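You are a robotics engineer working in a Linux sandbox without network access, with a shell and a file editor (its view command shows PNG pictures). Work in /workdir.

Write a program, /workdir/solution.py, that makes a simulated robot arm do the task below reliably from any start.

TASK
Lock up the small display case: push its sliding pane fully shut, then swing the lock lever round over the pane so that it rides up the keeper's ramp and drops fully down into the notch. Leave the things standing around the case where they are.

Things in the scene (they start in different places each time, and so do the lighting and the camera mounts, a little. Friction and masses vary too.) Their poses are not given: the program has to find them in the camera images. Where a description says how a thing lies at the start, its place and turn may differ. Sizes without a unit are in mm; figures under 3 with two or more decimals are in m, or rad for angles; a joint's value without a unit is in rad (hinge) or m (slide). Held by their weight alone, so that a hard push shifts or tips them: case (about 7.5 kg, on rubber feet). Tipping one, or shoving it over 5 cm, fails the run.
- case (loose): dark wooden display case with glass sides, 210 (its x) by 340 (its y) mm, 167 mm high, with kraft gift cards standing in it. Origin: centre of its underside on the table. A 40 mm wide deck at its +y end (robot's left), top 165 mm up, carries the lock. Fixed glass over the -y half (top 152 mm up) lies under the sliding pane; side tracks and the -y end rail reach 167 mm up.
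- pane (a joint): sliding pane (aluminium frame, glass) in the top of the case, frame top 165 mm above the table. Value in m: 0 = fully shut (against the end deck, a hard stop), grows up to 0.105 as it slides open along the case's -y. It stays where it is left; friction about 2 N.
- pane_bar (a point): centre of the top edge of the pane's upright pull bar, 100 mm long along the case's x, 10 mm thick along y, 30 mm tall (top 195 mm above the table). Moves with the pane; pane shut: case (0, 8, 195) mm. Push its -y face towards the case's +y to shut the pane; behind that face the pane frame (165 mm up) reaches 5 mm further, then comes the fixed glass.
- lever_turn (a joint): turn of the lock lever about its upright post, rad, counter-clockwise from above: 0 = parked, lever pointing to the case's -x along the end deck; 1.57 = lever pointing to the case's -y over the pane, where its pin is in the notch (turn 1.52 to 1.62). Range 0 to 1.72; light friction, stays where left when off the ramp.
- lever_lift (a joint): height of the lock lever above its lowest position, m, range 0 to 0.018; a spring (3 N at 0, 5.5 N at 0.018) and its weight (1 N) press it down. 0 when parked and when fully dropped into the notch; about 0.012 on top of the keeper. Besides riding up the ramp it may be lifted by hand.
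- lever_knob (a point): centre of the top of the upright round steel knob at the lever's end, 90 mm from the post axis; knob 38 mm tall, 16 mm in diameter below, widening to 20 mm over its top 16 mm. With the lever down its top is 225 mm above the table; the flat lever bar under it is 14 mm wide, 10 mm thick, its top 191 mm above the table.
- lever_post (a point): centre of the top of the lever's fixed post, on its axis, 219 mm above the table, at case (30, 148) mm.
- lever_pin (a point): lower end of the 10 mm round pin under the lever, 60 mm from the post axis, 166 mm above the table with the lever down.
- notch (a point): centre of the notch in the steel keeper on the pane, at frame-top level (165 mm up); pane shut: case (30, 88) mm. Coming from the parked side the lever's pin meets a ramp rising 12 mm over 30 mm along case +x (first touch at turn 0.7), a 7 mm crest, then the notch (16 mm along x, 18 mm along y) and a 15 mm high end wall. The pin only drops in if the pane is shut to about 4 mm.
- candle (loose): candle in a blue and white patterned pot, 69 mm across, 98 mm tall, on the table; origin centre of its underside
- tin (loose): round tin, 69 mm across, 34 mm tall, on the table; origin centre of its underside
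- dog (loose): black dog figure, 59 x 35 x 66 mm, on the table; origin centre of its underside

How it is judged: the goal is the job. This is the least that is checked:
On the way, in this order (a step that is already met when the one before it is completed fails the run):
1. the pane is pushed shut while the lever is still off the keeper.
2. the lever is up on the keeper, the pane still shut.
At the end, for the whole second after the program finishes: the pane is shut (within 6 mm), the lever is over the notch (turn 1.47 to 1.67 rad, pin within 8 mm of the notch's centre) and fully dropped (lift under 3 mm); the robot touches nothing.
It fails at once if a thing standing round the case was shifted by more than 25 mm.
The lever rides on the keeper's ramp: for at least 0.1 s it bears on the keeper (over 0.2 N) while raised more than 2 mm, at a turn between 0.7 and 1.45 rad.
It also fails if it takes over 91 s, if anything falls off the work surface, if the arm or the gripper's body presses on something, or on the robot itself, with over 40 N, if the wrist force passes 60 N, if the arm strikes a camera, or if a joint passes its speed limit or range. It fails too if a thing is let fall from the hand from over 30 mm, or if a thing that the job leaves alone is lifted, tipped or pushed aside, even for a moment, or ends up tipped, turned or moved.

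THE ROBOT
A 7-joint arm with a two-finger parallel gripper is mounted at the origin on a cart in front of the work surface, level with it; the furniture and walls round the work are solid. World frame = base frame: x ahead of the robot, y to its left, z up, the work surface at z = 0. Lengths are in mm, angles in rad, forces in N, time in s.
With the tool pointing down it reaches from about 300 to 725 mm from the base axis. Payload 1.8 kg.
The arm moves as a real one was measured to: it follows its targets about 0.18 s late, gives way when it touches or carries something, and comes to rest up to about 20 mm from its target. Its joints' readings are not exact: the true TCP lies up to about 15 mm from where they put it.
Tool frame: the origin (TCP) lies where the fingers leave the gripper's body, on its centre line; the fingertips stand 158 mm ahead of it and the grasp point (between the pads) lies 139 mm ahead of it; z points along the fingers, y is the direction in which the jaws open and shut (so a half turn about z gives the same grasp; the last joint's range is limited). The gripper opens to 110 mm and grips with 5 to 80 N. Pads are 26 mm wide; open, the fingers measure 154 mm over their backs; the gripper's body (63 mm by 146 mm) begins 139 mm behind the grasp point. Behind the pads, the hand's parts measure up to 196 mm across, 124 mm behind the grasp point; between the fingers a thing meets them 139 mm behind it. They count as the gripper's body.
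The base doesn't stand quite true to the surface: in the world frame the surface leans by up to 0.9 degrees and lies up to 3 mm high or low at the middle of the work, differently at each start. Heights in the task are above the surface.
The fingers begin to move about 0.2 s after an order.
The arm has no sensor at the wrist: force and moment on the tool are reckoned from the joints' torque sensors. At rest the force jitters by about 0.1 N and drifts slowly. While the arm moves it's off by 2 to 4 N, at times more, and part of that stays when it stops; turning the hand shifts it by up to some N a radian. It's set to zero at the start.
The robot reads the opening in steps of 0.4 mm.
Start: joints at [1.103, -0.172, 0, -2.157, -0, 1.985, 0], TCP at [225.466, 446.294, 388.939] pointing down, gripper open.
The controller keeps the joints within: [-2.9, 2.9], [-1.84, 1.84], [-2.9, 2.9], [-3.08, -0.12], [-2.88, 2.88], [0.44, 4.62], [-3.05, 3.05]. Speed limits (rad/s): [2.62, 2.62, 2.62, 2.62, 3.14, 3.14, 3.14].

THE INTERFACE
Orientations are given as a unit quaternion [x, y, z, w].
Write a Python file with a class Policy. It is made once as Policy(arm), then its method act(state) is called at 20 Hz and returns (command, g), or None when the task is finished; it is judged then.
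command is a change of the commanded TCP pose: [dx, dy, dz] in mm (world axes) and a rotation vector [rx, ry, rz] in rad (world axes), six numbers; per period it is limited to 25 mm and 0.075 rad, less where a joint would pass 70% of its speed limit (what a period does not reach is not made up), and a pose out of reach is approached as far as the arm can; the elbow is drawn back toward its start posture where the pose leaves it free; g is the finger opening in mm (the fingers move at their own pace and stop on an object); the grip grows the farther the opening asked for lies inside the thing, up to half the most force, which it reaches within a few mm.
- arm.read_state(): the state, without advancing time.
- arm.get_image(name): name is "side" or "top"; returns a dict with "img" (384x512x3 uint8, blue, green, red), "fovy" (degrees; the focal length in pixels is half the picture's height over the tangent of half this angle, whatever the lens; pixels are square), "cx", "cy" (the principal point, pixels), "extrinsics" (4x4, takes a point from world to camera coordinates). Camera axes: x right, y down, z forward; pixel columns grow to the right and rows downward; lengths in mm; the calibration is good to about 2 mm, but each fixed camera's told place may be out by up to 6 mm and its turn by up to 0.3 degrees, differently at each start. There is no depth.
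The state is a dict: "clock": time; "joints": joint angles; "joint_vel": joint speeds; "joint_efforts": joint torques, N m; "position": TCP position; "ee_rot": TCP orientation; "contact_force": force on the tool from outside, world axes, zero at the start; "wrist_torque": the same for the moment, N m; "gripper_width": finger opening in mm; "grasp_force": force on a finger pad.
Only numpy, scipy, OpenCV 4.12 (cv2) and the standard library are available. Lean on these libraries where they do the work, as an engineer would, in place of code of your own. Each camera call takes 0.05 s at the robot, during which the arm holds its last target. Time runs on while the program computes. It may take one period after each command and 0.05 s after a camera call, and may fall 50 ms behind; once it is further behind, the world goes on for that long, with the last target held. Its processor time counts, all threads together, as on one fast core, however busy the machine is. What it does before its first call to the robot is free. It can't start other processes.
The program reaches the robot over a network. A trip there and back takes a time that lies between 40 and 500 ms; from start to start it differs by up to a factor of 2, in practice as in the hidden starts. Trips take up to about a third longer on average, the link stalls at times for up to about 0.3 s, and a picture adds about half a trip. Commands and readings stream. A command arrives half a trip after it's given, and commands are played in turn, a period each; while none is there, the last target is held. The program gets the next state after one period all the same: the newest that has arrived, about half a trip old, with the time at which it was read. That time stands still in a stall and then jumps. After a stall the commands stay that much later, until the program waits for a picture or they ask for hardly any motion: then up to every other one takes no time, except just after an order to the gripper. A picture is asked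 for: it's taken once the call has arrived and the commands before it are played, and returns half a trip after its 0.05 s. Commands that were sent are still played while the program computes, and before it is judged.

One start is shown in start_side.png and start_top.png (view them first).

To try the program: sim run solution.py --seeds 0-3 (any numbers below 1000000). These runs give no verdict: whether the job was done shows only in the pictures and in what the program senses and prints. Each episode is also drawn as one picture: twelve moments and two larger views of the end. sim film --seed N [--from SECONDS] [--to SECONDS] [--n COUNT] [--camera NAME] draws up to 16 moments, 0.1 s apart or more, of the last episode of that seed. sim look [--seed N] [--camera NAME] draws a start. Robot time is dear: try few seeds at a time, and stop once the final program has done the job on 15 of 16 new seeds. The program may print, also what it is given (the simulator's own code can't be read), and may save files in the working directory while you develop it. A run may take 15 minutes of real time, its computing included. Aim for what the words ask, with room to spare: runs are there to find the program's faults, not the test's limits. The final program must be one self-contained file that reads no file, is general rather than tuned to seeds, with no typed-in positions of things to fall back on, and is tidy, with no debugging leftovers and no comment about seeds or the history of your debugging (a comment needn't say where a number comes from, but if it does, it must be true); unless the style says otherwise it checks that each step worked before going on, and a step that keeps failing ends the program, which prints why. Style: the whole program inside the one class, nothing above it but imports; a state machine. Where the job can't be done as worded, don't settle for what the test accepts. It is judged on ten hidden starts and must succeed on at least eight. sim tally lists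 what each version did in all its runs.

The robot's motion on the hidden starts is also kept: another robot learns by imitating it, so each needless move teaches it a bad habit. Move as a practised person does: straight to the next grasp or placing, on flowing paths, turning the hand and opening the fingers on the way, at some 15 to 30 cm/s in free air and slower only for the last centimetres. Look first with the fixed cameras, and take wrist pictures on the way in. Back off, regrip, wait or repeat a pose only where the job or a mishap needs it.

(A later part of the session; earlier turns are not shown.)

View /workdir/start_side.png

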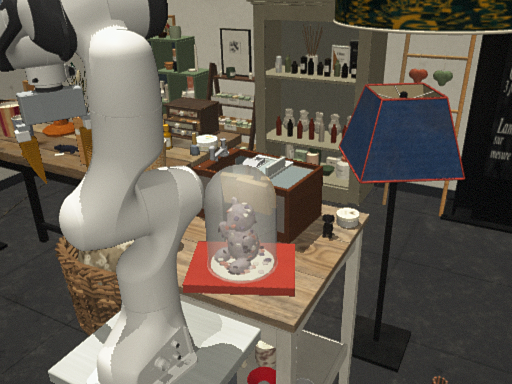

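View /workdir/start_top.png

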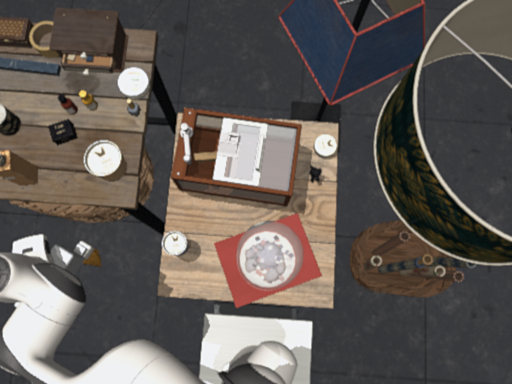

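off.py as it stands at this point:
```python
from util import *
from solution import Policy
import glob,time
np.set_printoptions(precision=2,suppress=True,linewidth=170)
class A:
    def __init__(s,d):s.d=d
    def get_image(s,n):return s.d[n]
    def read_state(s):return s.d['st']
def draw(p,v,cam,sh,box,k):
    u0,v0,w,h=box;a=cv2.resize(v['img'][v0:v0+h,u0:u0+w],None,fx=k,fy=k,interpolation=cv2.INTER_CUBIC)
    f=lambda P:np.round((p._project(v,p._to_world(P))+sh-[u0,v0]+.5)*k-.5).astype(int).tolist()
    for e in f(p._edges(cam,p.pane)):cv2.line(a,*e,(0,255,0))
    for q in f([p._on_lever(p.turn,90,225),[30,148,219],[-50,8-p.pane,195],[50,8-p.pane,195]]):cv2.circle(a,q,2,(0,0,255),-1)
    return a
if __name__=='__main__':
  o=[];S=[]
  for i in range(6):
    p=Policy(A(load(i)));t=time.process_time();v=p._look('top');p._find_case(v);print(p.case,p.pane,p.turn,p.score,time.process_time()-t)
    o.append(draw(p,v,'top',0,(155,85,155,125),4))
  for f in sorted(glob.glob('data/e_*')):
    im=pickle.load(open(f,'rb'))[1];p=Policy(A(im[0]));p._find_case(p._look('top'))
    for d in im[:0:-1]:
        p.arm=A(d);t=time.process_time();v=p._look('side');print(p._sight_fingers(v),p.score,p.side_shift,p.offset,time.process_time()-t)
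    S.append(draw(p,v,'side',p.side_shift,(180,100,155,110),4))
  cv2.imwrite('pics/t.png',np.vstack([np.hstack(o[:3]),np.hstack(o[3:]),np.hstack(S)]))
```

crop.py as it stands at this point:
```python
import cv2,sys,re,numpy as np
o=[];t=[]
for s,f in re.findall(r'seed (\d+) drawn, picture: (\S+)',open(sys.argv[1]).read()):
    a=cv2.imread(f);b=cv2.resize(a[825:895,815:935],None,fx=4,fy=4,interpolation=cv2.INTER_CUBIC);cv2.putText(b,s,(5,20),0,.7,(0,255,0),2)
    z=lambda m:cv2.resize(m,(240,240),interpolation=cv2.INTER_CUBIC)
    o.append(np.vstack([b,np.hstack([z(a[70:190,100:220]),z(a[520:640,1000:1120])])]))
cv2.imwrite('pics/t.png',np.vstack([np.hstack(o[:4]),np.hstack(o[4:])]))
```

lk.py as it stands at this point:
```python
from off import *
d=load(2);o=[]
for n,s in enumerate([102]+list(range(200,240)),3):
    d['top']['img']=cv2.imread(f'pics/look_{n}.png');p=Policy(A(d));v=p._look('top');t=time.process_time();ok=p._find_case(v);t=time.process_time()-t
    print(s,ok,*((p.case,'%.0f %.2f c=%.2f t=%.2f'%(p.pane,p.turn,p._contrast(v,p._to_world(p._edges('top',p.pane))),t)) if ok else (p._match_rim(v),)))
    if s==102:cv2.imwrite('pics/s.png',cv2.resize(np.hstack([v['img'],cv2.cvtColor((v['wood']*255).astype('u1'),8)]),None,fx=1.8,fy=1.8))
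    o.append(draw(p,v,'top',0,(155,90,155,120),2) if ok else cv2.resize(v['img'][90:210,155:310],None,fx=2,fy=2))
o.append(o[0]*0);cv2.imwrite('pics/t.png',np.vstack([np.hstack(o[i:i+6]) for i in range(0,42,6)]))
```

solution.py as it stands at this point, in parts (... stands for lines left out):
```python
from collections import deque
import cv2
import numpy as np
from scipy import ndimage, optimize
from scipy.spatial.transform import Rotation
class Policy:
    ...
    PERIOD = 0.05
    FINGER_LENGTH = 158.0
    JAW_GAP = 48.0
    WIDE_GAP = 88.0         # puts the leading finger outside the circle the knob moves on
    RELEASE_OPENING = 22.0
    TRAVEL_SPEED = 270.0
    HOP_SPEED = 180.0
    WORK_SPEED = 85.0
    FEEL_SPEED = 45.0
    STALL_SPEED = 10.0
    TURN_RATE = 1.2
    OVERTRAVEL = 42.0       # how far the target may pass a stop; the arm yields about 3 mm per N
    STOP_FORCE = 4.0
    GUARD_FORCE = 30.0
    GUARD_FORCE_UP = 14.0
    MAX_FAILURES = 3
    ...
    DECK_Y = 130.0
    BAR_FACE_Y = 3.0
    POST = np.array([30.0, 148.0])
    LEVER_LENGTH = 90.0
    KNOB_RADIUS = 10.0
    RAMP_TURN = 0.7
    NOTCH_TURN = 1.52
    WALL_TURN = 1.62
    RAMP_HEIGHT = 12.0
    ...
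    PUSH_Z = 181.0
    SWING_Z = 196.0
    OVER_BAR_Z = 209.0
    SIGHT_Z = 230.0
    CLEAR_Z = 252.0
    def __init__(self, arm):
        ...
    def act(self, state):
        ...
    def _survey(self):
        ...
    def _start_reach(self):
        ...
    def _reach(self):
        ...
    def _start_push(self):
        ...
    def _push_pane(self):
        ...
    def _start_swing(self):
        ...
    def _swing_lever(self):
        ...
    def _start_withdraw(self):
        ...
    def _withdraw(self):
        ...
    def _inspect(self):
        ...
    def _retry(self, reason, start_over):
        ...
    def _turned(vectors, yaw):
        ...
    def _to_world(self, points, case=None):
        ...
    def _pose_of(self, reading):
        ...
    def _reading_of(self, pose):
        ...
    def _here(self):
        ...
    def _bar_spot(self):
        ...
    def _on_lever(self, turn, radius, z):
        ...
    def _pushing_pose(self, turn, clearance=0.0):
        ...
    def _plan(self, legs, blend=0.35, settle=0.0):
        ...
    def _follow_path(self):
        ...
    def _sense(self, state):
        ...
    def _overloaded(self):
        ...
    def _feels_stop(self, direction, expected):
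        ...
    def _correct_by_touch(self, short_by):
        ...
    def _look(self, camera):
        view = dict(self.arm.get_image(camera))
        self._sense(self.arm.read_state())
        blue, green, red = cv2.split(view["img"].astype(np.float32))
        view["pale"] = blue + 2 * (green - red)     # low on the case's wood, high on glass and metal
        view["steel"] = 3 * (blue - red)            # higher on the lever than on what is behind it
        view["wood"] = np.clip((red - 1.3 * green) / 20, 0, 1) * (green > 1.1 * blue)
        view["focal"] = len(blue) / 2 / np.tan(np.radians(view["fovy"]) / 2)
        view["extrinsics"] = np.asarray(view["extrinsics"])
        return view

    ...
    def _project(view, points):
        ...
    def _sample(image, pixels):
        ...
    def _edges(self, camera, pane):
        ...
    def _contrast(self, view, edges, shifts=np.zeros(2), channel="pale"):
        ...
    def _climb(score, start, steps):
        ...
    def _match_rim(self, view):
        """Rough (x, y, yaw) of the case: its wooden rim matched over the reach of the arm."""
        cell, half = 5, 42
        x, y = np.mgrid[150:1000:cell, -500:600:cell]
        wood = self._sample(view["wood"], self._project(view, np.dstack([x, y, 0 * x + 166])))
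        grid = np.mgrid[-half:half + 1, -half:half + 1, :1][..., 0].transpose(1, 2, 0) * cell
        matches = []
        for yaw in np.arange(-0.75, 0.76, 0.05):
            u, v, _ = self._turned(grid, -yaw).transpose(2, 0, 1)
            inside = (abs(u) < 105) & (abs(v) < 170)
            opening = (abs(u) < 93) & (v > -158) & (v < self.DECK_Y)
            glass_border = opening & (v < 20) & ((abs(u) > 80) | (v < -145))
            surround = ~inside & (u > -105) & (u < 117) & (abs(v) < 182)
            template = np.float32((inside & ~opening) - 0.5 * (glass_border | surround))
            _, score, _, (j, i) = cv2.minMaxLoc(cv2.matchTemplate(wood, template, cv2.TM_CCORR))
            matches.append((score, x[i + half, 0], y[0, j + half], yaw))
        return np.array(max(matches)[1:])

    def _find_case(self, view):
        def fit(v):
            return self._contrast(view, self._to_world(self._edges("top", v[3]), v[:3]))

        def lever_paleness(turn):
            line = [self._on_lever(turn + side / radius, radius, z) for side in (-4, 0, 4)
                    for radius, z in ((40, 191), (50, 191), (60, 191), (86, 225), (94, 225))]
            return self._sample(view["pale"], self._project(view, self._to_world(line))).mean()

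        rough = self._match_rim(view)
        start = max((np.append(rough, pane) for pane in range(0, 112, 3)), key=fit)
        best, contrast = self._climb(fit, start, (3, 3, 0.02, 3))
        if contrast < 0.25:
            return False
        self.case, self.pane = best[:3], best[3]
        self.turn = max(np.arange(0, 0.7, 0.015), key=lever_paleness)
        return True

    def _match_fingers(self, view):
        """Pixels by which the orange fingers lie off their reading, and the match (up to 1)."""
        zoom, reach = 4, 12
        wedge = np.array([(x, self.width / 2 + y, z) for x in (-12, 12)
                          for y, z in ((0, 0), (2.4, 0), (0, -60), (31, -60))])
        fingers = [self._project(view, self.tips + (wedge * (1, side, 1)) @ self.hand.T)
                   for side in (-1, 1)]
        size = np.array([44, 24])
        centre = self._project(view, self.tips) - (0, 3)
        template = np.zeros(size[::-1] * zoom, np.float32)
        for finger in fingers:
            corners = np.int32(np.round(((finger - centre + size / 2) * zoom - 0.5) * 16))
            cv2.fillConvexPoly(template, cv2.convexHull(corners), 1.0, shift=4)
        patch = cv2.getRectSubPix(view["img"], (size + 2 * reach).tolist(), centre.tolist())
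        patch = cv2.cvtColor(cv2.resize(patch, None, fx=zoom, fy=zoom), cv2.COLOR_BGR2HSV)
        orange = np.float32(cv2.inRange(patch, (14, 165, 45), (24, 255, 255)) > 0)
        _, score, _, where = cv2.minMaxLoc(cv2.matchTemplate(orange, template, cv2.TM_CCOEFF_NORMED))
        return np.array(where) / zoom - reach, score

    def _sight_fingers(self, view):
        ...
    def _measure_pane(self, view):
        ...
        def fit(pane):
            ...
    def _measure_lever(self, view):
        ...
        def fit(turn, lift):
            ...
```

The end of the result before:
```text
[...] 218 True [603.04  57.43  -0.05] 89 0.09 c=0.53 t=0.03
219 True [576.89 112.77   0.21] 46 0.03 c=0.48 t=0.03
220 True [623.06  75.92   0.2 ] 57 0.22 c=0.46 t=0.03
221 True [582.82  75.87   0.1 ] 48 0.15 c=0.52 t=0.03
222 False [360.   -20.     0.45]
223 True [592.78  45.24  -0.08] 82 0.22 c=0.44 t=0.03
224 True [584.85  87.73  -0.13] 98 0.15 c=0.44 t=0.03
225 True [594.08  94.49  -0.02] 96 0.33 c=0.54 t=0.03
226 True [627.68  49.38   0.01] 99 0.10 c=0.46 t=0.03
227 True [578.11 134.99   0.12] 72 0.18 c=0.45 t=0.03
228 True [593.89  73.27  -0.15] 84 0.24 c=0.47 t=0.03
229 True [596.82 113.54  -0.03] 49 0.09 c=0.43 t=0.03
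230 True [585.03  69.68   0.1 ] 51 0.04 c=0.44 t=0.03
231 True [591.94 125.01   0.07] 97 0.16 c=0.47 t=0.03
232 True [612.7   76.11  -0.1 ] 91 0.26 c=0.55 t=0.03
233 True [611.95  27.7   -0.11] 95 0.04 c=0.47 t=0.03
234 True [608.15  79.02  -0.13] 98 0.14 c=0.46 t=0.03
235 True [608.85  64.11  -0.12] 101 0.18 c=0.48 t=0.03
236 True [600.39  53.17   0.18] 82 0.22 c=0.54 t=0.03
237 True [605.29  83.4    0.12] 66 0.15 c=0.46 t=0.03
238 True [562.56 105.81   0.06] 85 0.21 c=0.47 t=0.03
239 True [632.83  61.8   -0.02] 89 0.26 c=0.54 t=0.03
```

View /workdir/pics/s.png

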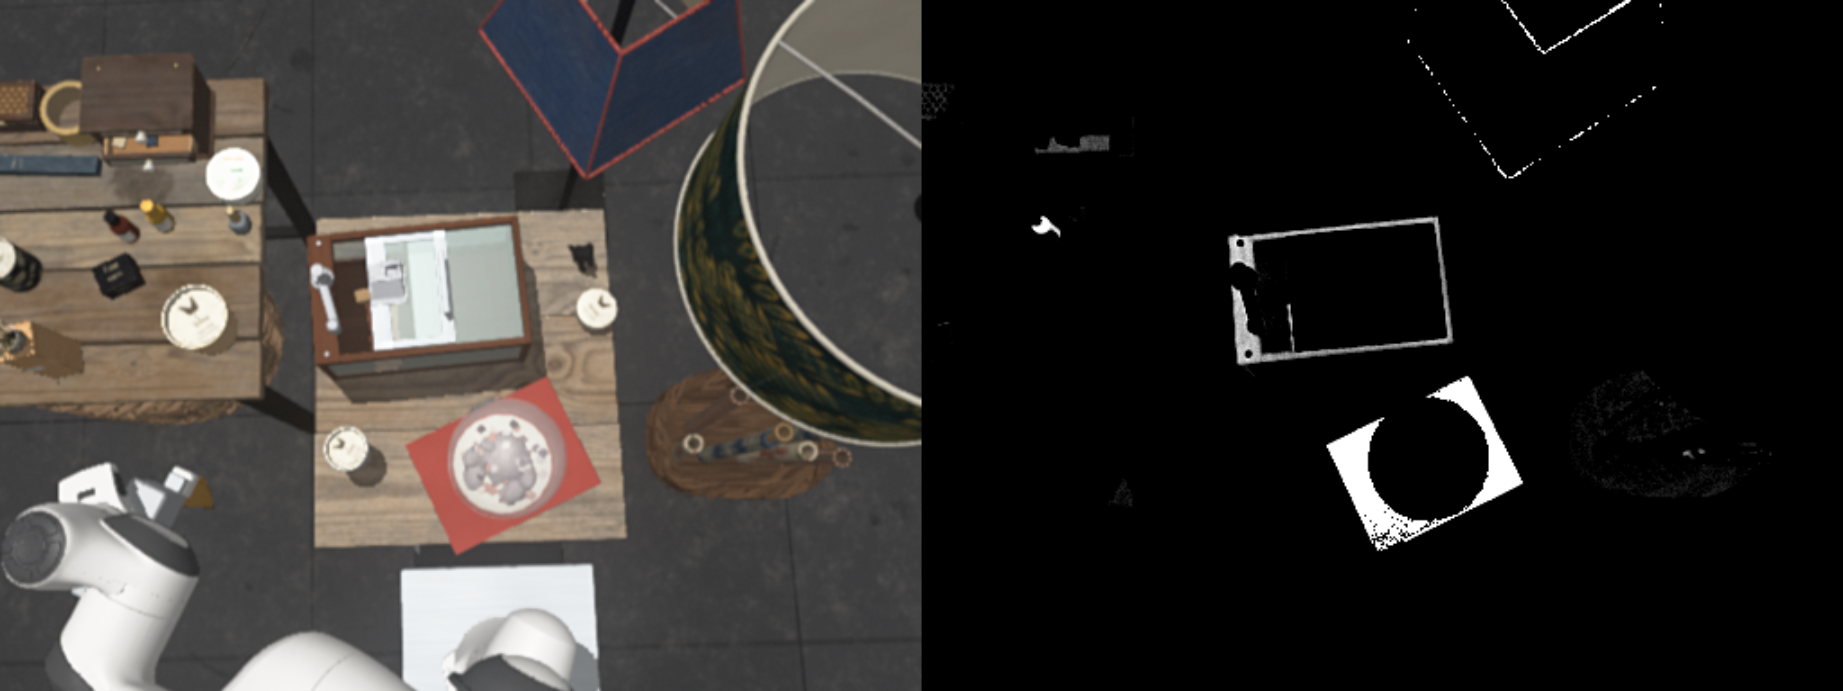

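```bash
cd /workdir; python3 - <<'E'
from off import *
d=load(2);W=[];B=[]
for n in range(3,44):
    im=d['top']['img']=cv2.imread(f'pics/look_{n}.png');p=Policy(A(d));v=p._look('top')
    a=im[215:310,210:330].reshape(-1,3).astype(int);B.append(np.median(a[a[:,2]-a[:,1]>65],0))
    W.append(np.median(im[100:200,160:310][v['wood'][100:200,160:310]>.9*np.percentile(v['wood'][100:200,160:310],99)],0))
for n,X in(('wood',W),('board',B)):
    b,g,r=np.array(X).T;print(n,[(round(q.min(),2),round(q.max(),2)) for q in(r,r/g,g/b,(g-b)/(r-b),r-g)])
E
head -9 ed.py > ed6.py; cat >> ed6.py <<'E'
rep('np.clip((red - 1.3 * green) / 20, 0, 1) * (green > 1.1 * blue)','np.clip((red - 1.3 * green) / 12, 0, 1) * (green - blue > 0.17 * (red - blue))')
rep('"""Rough (x, y, yaw) of the case: its wooden rim matched over the reach of the arm."""','"""Likely (x, y, yaw) of the case, best first: its rim matched over the arm\'s reach."""')
rep('''        matches = []
        for yaw in np.arange(-0.75, 0.76, 0.05):
''','''        yaws = np.arange(-0.75, 0.76, 0.05)
        scores = []
        for yaw in yaws:
''')
between("            _, score, _, (j, i)","    def _find_case",'''            scores.append(cv2.matchTemplate(wood, template, cv2.TM_CCORR))
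        scores = np.dstack(scores)
        for _ in range(3):
            i, j, k = np.unravel_index(np.argmax(scores), scores.shape)
            yield x[i + half, 0], y[0, j + half], yaws[k]
            scores[max(i - 15, 0):i + 16, max(j - 15, 0):j + 16] = -np.inf

''')
between("        rough = self._match_rim","    def _match_fingers",'''        for rough in self._match_rim(view):
            start = max((np.append(rough, pane) for pane in range(0, 112, 3)), key=fit)
            best, contrast = self._climb(fit, start, (3, 3, 0.02, 3))
            if contrast > 0.25:
                self.case, self.pane = best[:3], best[3]
                self.turn = max(np.arange(0, 0.6, 0.015), key=lever_paleness)
                return True
        return False

''')
open('solution.py','w').write(s)
E
python3 ed6.py; python3 lk.py | grep -e False -e ^102 -e ^212 -e ^222 -e 'c=0.[0-3]'
```

View /workdir/pics/t.png

```text
wood [(np.float64(98.0), np.float64(132.0)), (np.float64(1.49), np.float64(1.68)), (np.float64(1.33), np.float64(1.57)), (np.float64(0.31), np.float64(0.38)), (np.float64(36.0), np.float64(50.0))]
board [(np.float64(168.0), np.float64(201.0)), (np.float64(1.85), np.float64(2.27)), (np.float64(1.1), np.float64(1.21)), (np.float64(0.08), np.float64(0.15)), (np.float64(77.0), np.float64(112.0))]
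102 True [591.6   95.31   0.07] 52 0.18 c=0.47 t=0.03
205 True [593.85  90.25  -0.04] 55 0.16 c=0.39 t=0.03
212 True [612.86  58.79   0.07] 93 0.15 c=0.45 t=0.03
222 True [550.91  97.44   0.22] 58 0.26 c=0.47 t=0.03
```

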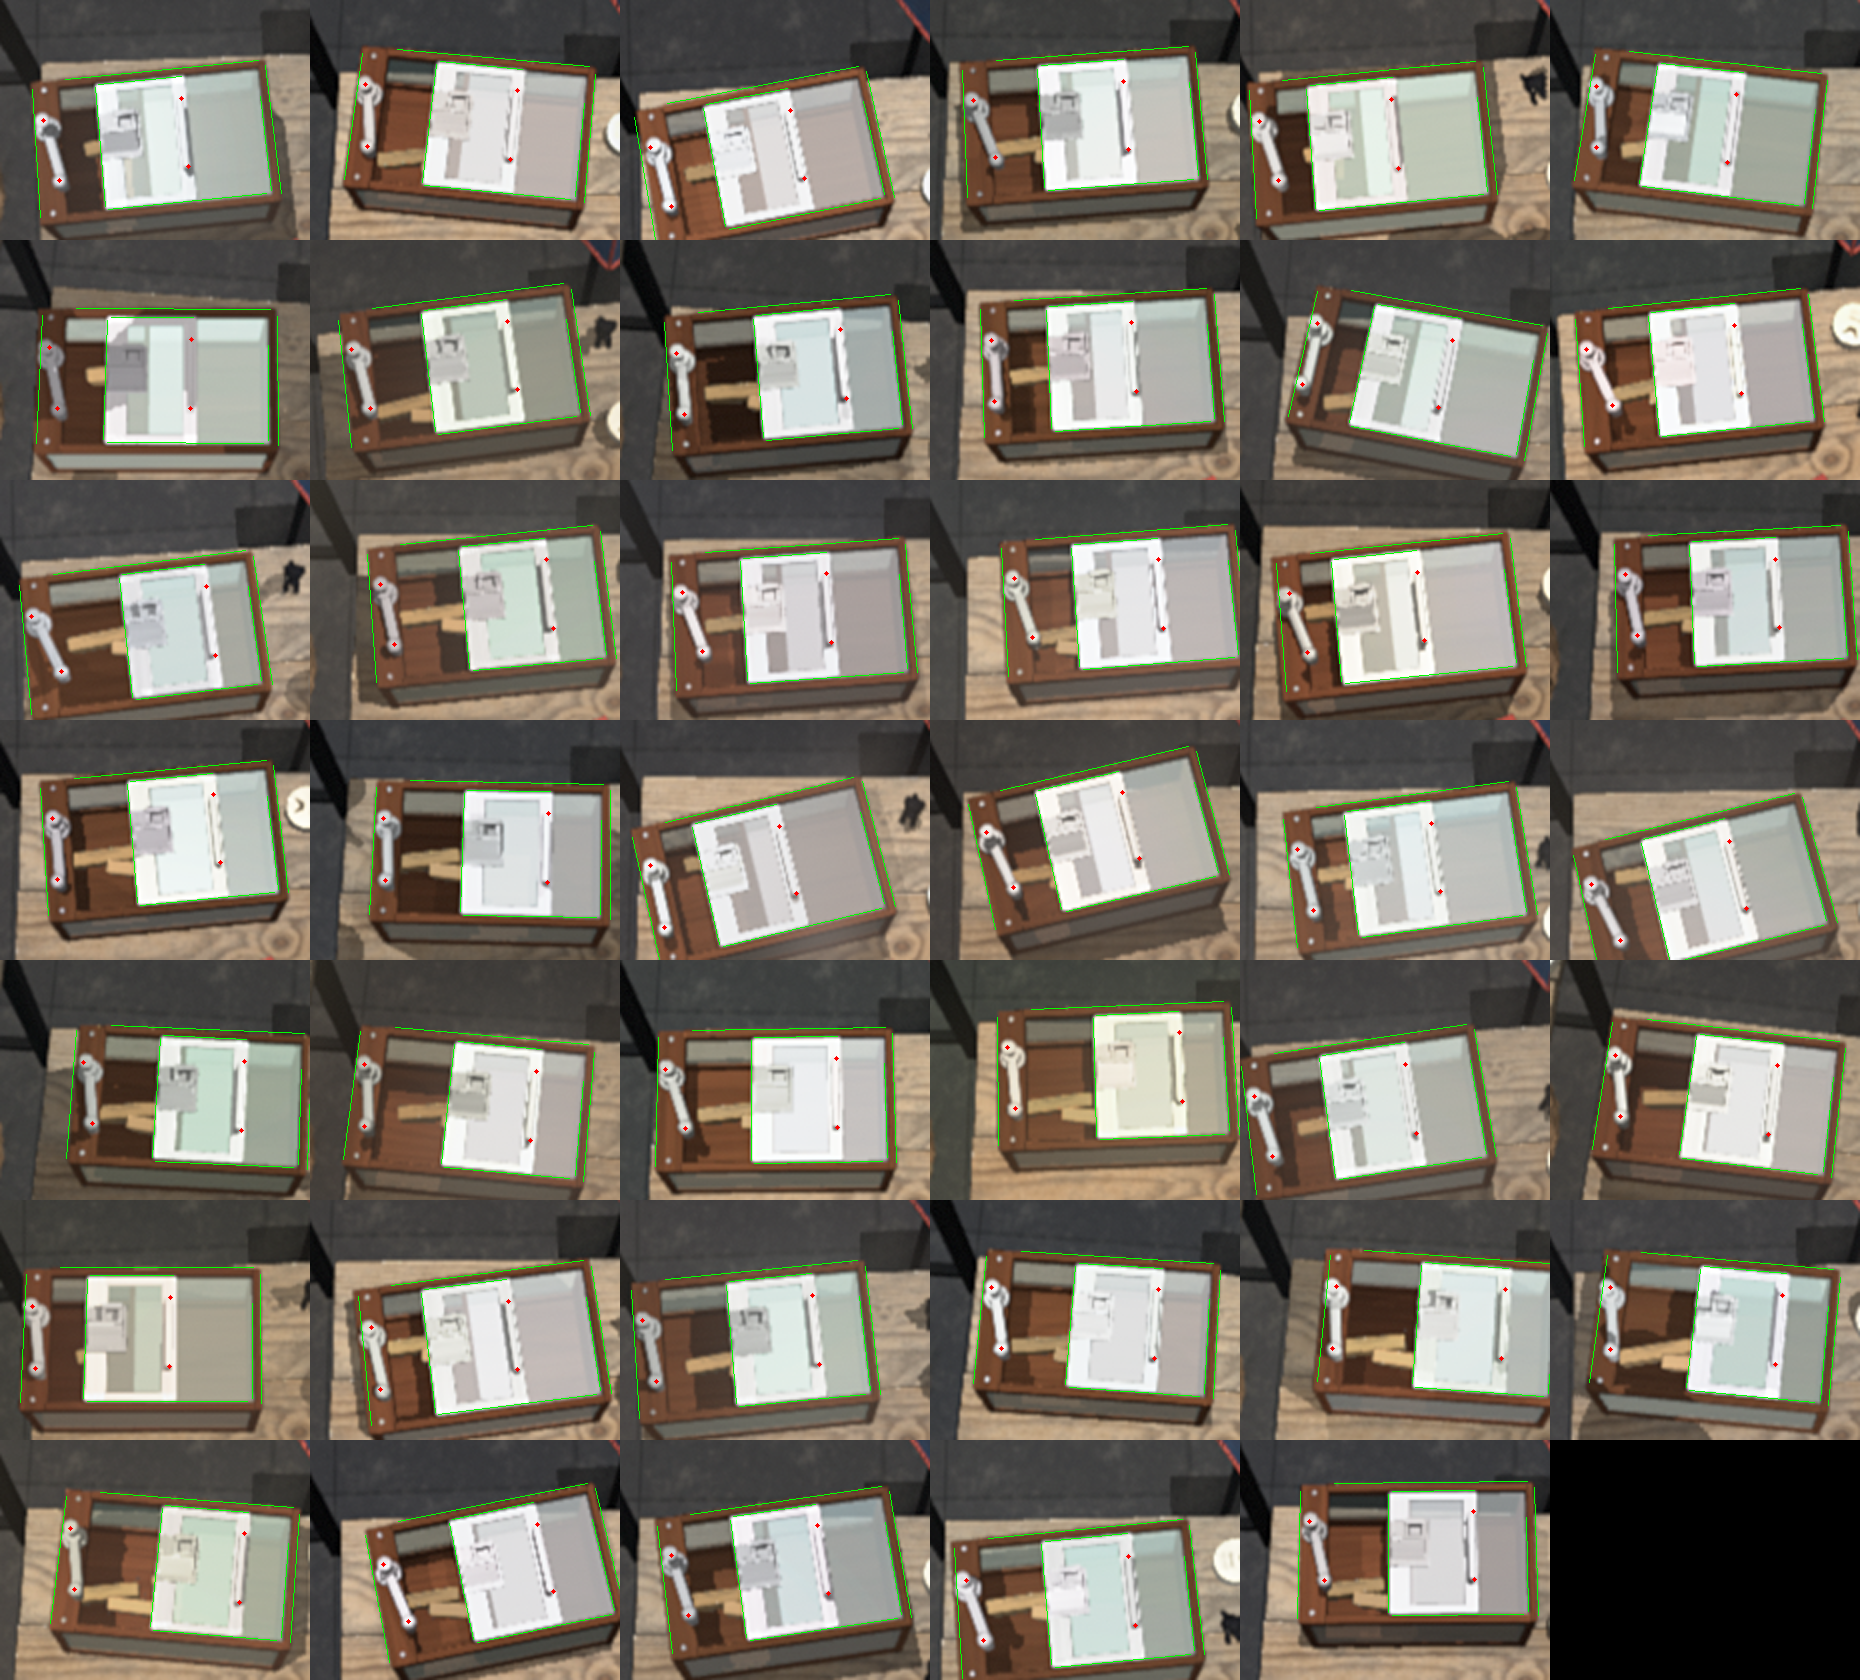

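```bash
cd /workdir; sed -i 's/green - blue > 0.17 \*/green - blue > 0.22 */' solution.py; python3 lk.py | grep -c True
for s in 102 205 206 212 219 222 224 226 229 231 235 239; do sim look --seed $s --camera side | cut -d' ' -f2; done > sl.txt
python3 -c "
import cv2,numpy as np
o=[]
for f in open('sl.txt').read().split():
    a=cv2.imread(f)[100:210,0:75];m=cv2.inRange(cv2.cvtColor(a,cv2.COLOR_BGR2HSV),(14,165,45),(24,255,255));print(np.median(cv2.cvtColor(a,cv2.COLOR_BGR2HSV)[m>0],0),end='')
    o.append(np.vstack([a,cv2.cvtColor(m,8)]))
cv2.imwrite('pics/s.png',cv2.resize(np.hstack(o),None,fx=2,fy=2))"
```

View /workdir/pics/s.png

```text
41
[ 18. 208. 109.][ 18. 228. 112.][ 17. 208. 121.][ 18. 213.  80.][ 18. 220. 105.][ 18. 225. 121.][ 18. 218. 111.][ 17. 229. 123.][ 17. 231. 108.][ 18. 226. 116.][ 17. 225. 112.][ 18. 224.  83.]
```

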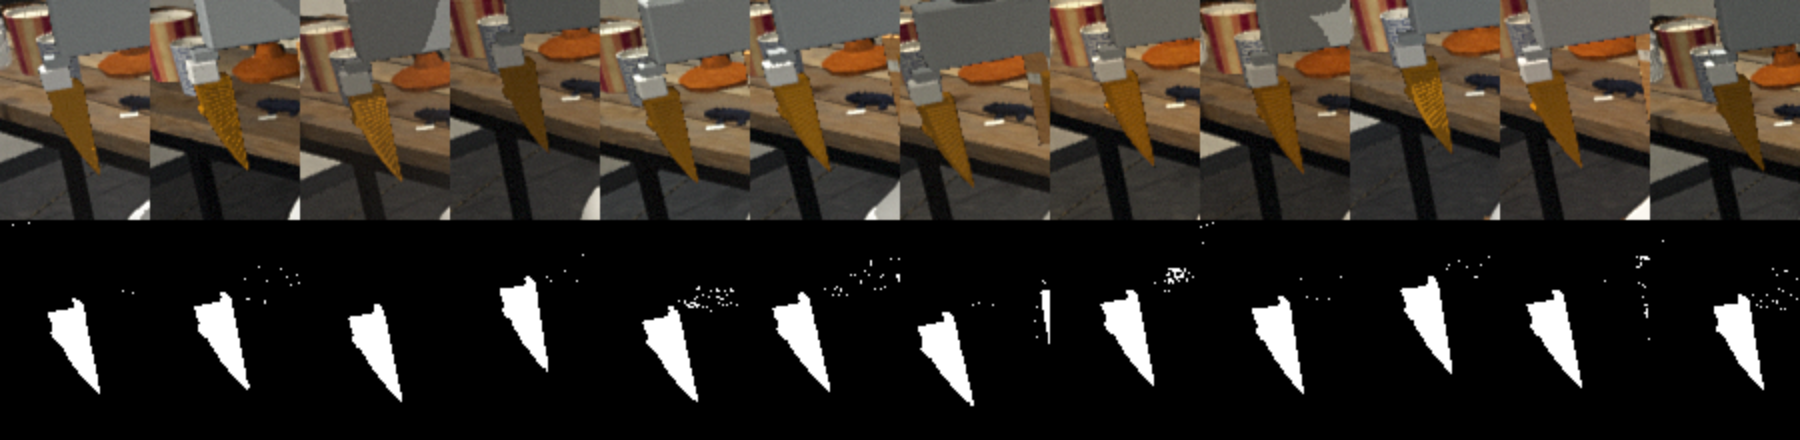

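```bash
cd /workdir; sim run solution.py --seeds 300-307 | tee f2.txt | grep -v -e printed -e drawn; python3 crop.py f2.txt
```

View /workdir/pics/t.png

```text
seed 300: ran (14.84 s)
  peaks (forces smoothed over 0.04 s; joint_speed as a share of its limit): {'wrist_N': 12.62, 'joint_speed': 0.34}
    The case is locked.
seed 301: ran (14.42 s)
  peaks (forces smoothed over 0.04 s; joint_speed as a share of its limit): {'wrist_N': 11.75, 'joint_speed': 0.34}
    The case is locked.
seed 302: ran (13.87 s)
  peaks (forces smoothed over 0.04 s; joint_speed as a share of its limit): {'wrist_N': 10.72, 'joint_speed': 0.33}
    The case is locked.
seed 303: ran (14.05 s)
  peaks (forces smoothed over 0.04 s; joint_speed as a share of its limit): {'wrist_N': 12.31, 'joint_speed': 0.33}
    The case is locked.
seed 304: ran (14.75 s)
  peaks (forces smoothed over 0.04 s; joint_speed as a share of its limit): {'wrist_N': 11.84, 'joint_speed': 0.34}
    The case is locked.
seed 305: ran (14.87 s)
  peaks (forces smoothed over 0.04 s; joint_speed as a share of its limit): {'wrist_N': 12.72, 'joint_speed': 0.34}
    The case is locked.
seed 306: ran (14.67 s)
  peaks (forces smoothed over 0.04 s; joint_speed as a share of its limit): {'wrist_N': 11.98, 'joint_speed': 0.34}
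    The case is locked.
seed 307: ran (14.36 s)
  peaks (forces smoothed over 0.04 s; joint_speed as a share of its limit): {'wrist_N': 11.77, 'joint_speed': 0.33}
    The case is locked.
8 run
```

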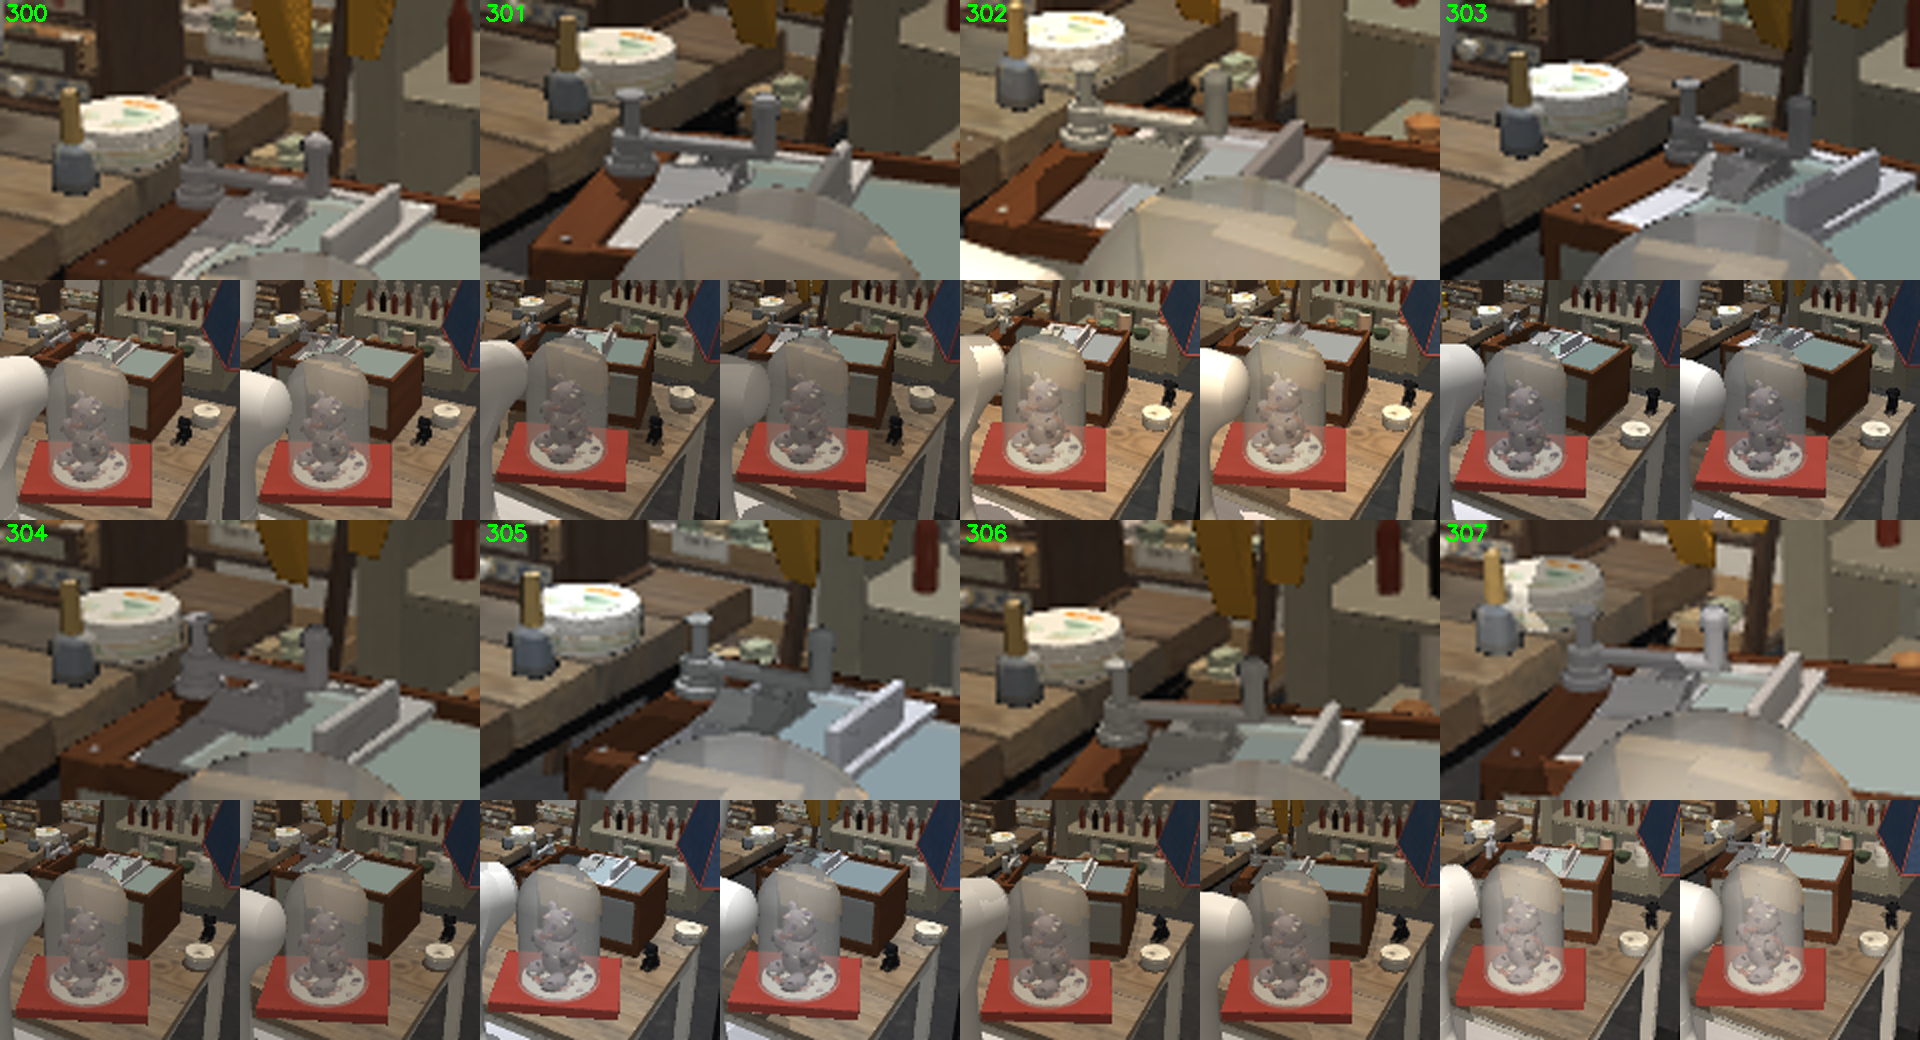

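```bash
cd /workdir; sim run solution.py --seeds 308-315 | tee f3.txt | grep -v -e printed -e drawn; python3 crop.py f3.txt; sim tally | tail -8
```

View /workdir/pics/t.png

```text
seed 308: ran (14.59 s)
  peaks (forces smoothed over 0.04 s; joint_speed as a share of its limit): {'wrist_N': 11.98, 'joint_speed': 0.33}
    The case is locked.
seed 309: ran (13.72 s)
  peaks (forces smoothed over 0.04 s; joint_speed as a share of its limit): {'wrist_N': 10.64, 'joint_speed': 0.34}
    The case is locked.
seed 310: ran (14.37 s)
  peaks (forces smoothed over 0.04 s; joint_speed as a share of its limit): {'wrist_N': 12.05, 'joint_speed': 0.34}
    The case is locked.
seed 311: ran (14.56 s)
  peaks (forces smoothed over 0.04 s; joint_speed as a share of its limit): {'wrist_N': 12.65, 'joint_speed': 0.33}
    The case is locked.
seed 312: ran (13.76 s)
  peaks (forces smoothed over 0.04 s; joint_speed as a share of its limit): {'wrist_N': 11.05, 'joint_speed': 0.33}
    The case is locked.
seed 313: ran (14.06 s)
  peaks (forces smoothed over 0.04 s; joint_speed as a share of its limit): {'wrist_N': 12.11, 'joint_speed': 0.33}
    The case is locked.
seed 314: ran (14.18 s)
  peaks (forces smoothed over 0.04 s; joint_speed as a share of its limit): {'wrist_N': 10.74, 'joint_speed': 0.33}
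    The case is locked.
seed 315: ran (14.97 s)
  peaks (forces smoothed over 0.04 s; joint_speed as a share of its limit): {'wrist_N': 11.44, 'joint_speed': 0.34}
    The case is locked.
8 run
version 4, dbg.py: 3 runs, on seeds 2-4; peak wrist force 13 N, highest fall 0 mm, largest shift of a thing to be left alone 0 mm
version 5, dbg.py: 6 runs, on seeds 5-10; peak wrist force 0 N, highest fall 0 mm, largest shift of a thing to be left alone 0 mm
version 6, dbg.py: 5 runs, on seeds 5-9; peak wrist force 13 N, highest fall 0 mm, largest shift of a thing to be left alone 0 mm
version 7, fa.py: 1 runs, on seeds 11; peak wrist force 13 N, highest fall 0 mm, largest shift of a thing to be left alone 0 mm
version 8, fb.py: 1 runs, on seeds 12; peak wrist force 14 N, highest fall 0 mm, largest shift of a thing to be left alone 0 mm
version 9, fb.py: 1 runs, on seeds 12; peak wrist force 14 N, highest fall 0 mm, largest shift of a thing to be left alone 0 mm
version 10, solution.py: 8 runs, on seeds 100-107; peak wrist force 13 N, highest fall 0 mm, largest shift of a thing to be left alone 0 mm
version 11, solution.py as it stands: 16 runs, on seeds 300-315; peak wrist force 13 N, highest fall 0 mm, largest shift of a thing to be left alone 0 mm
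```

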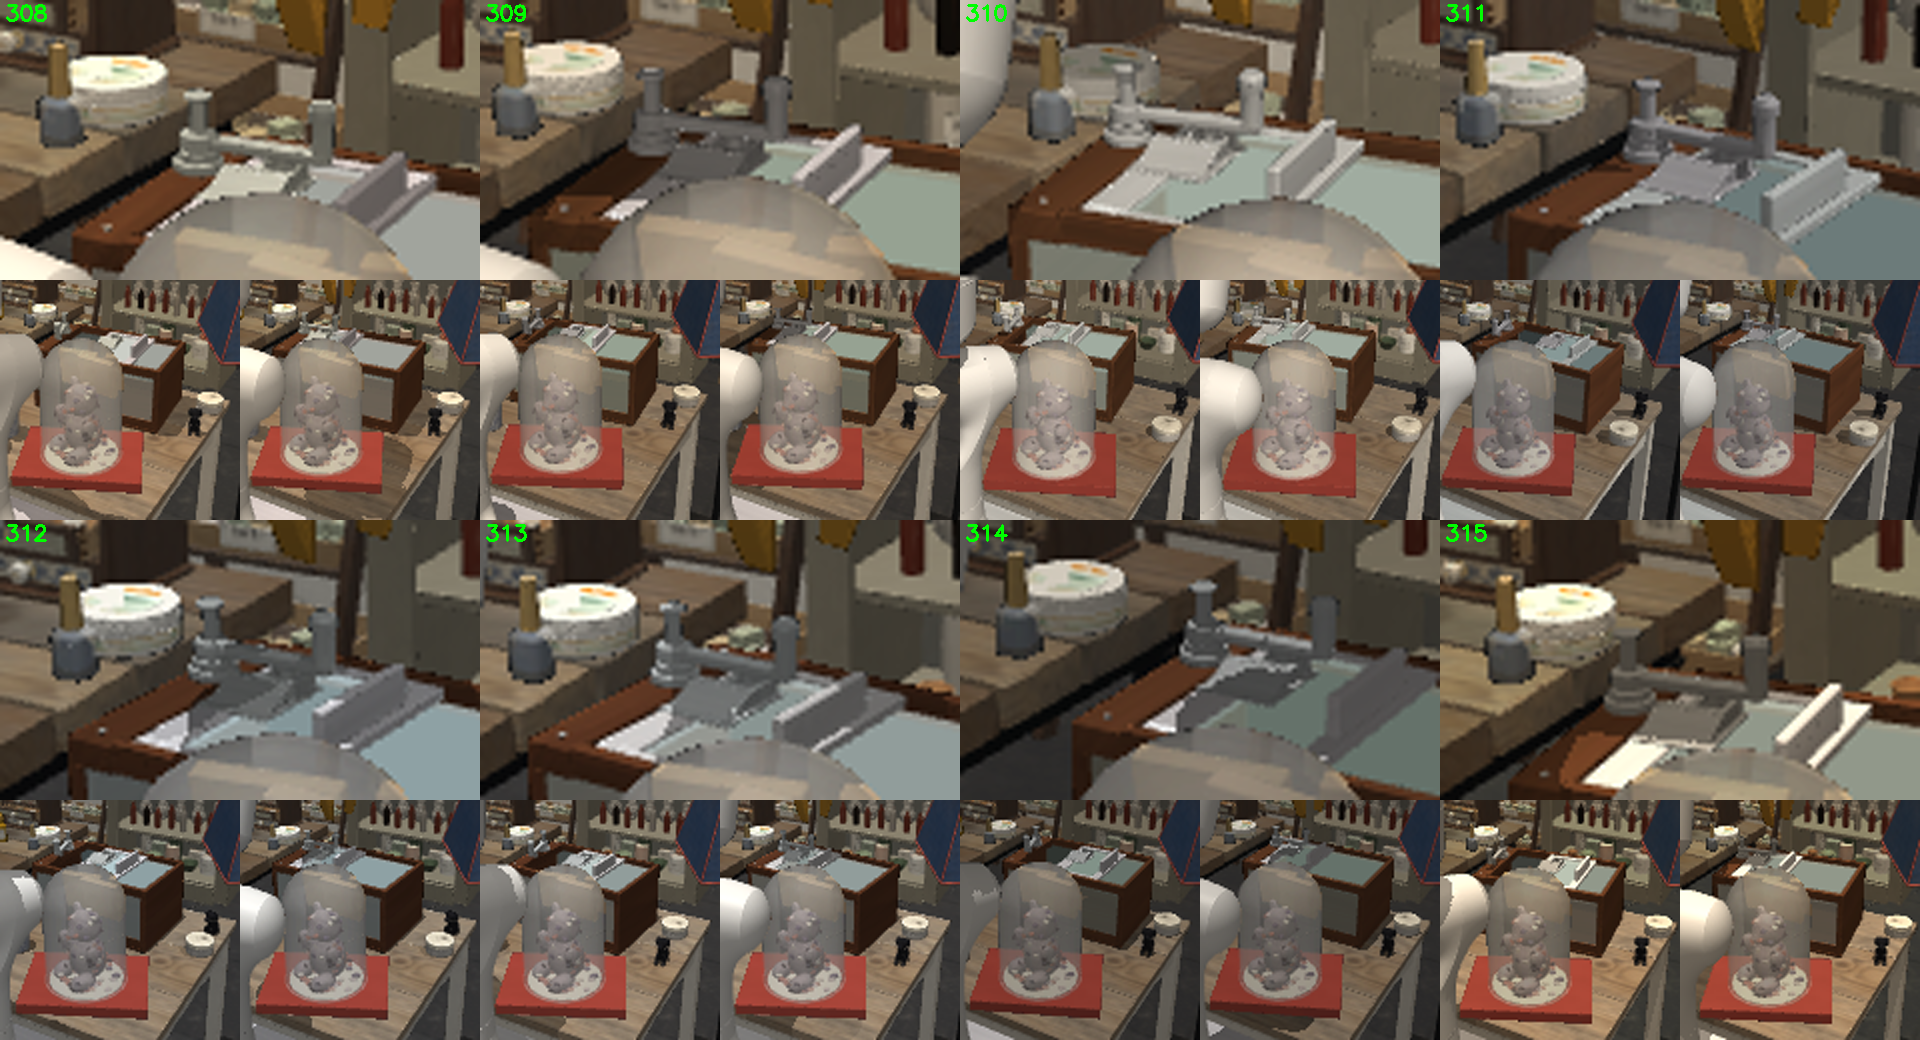

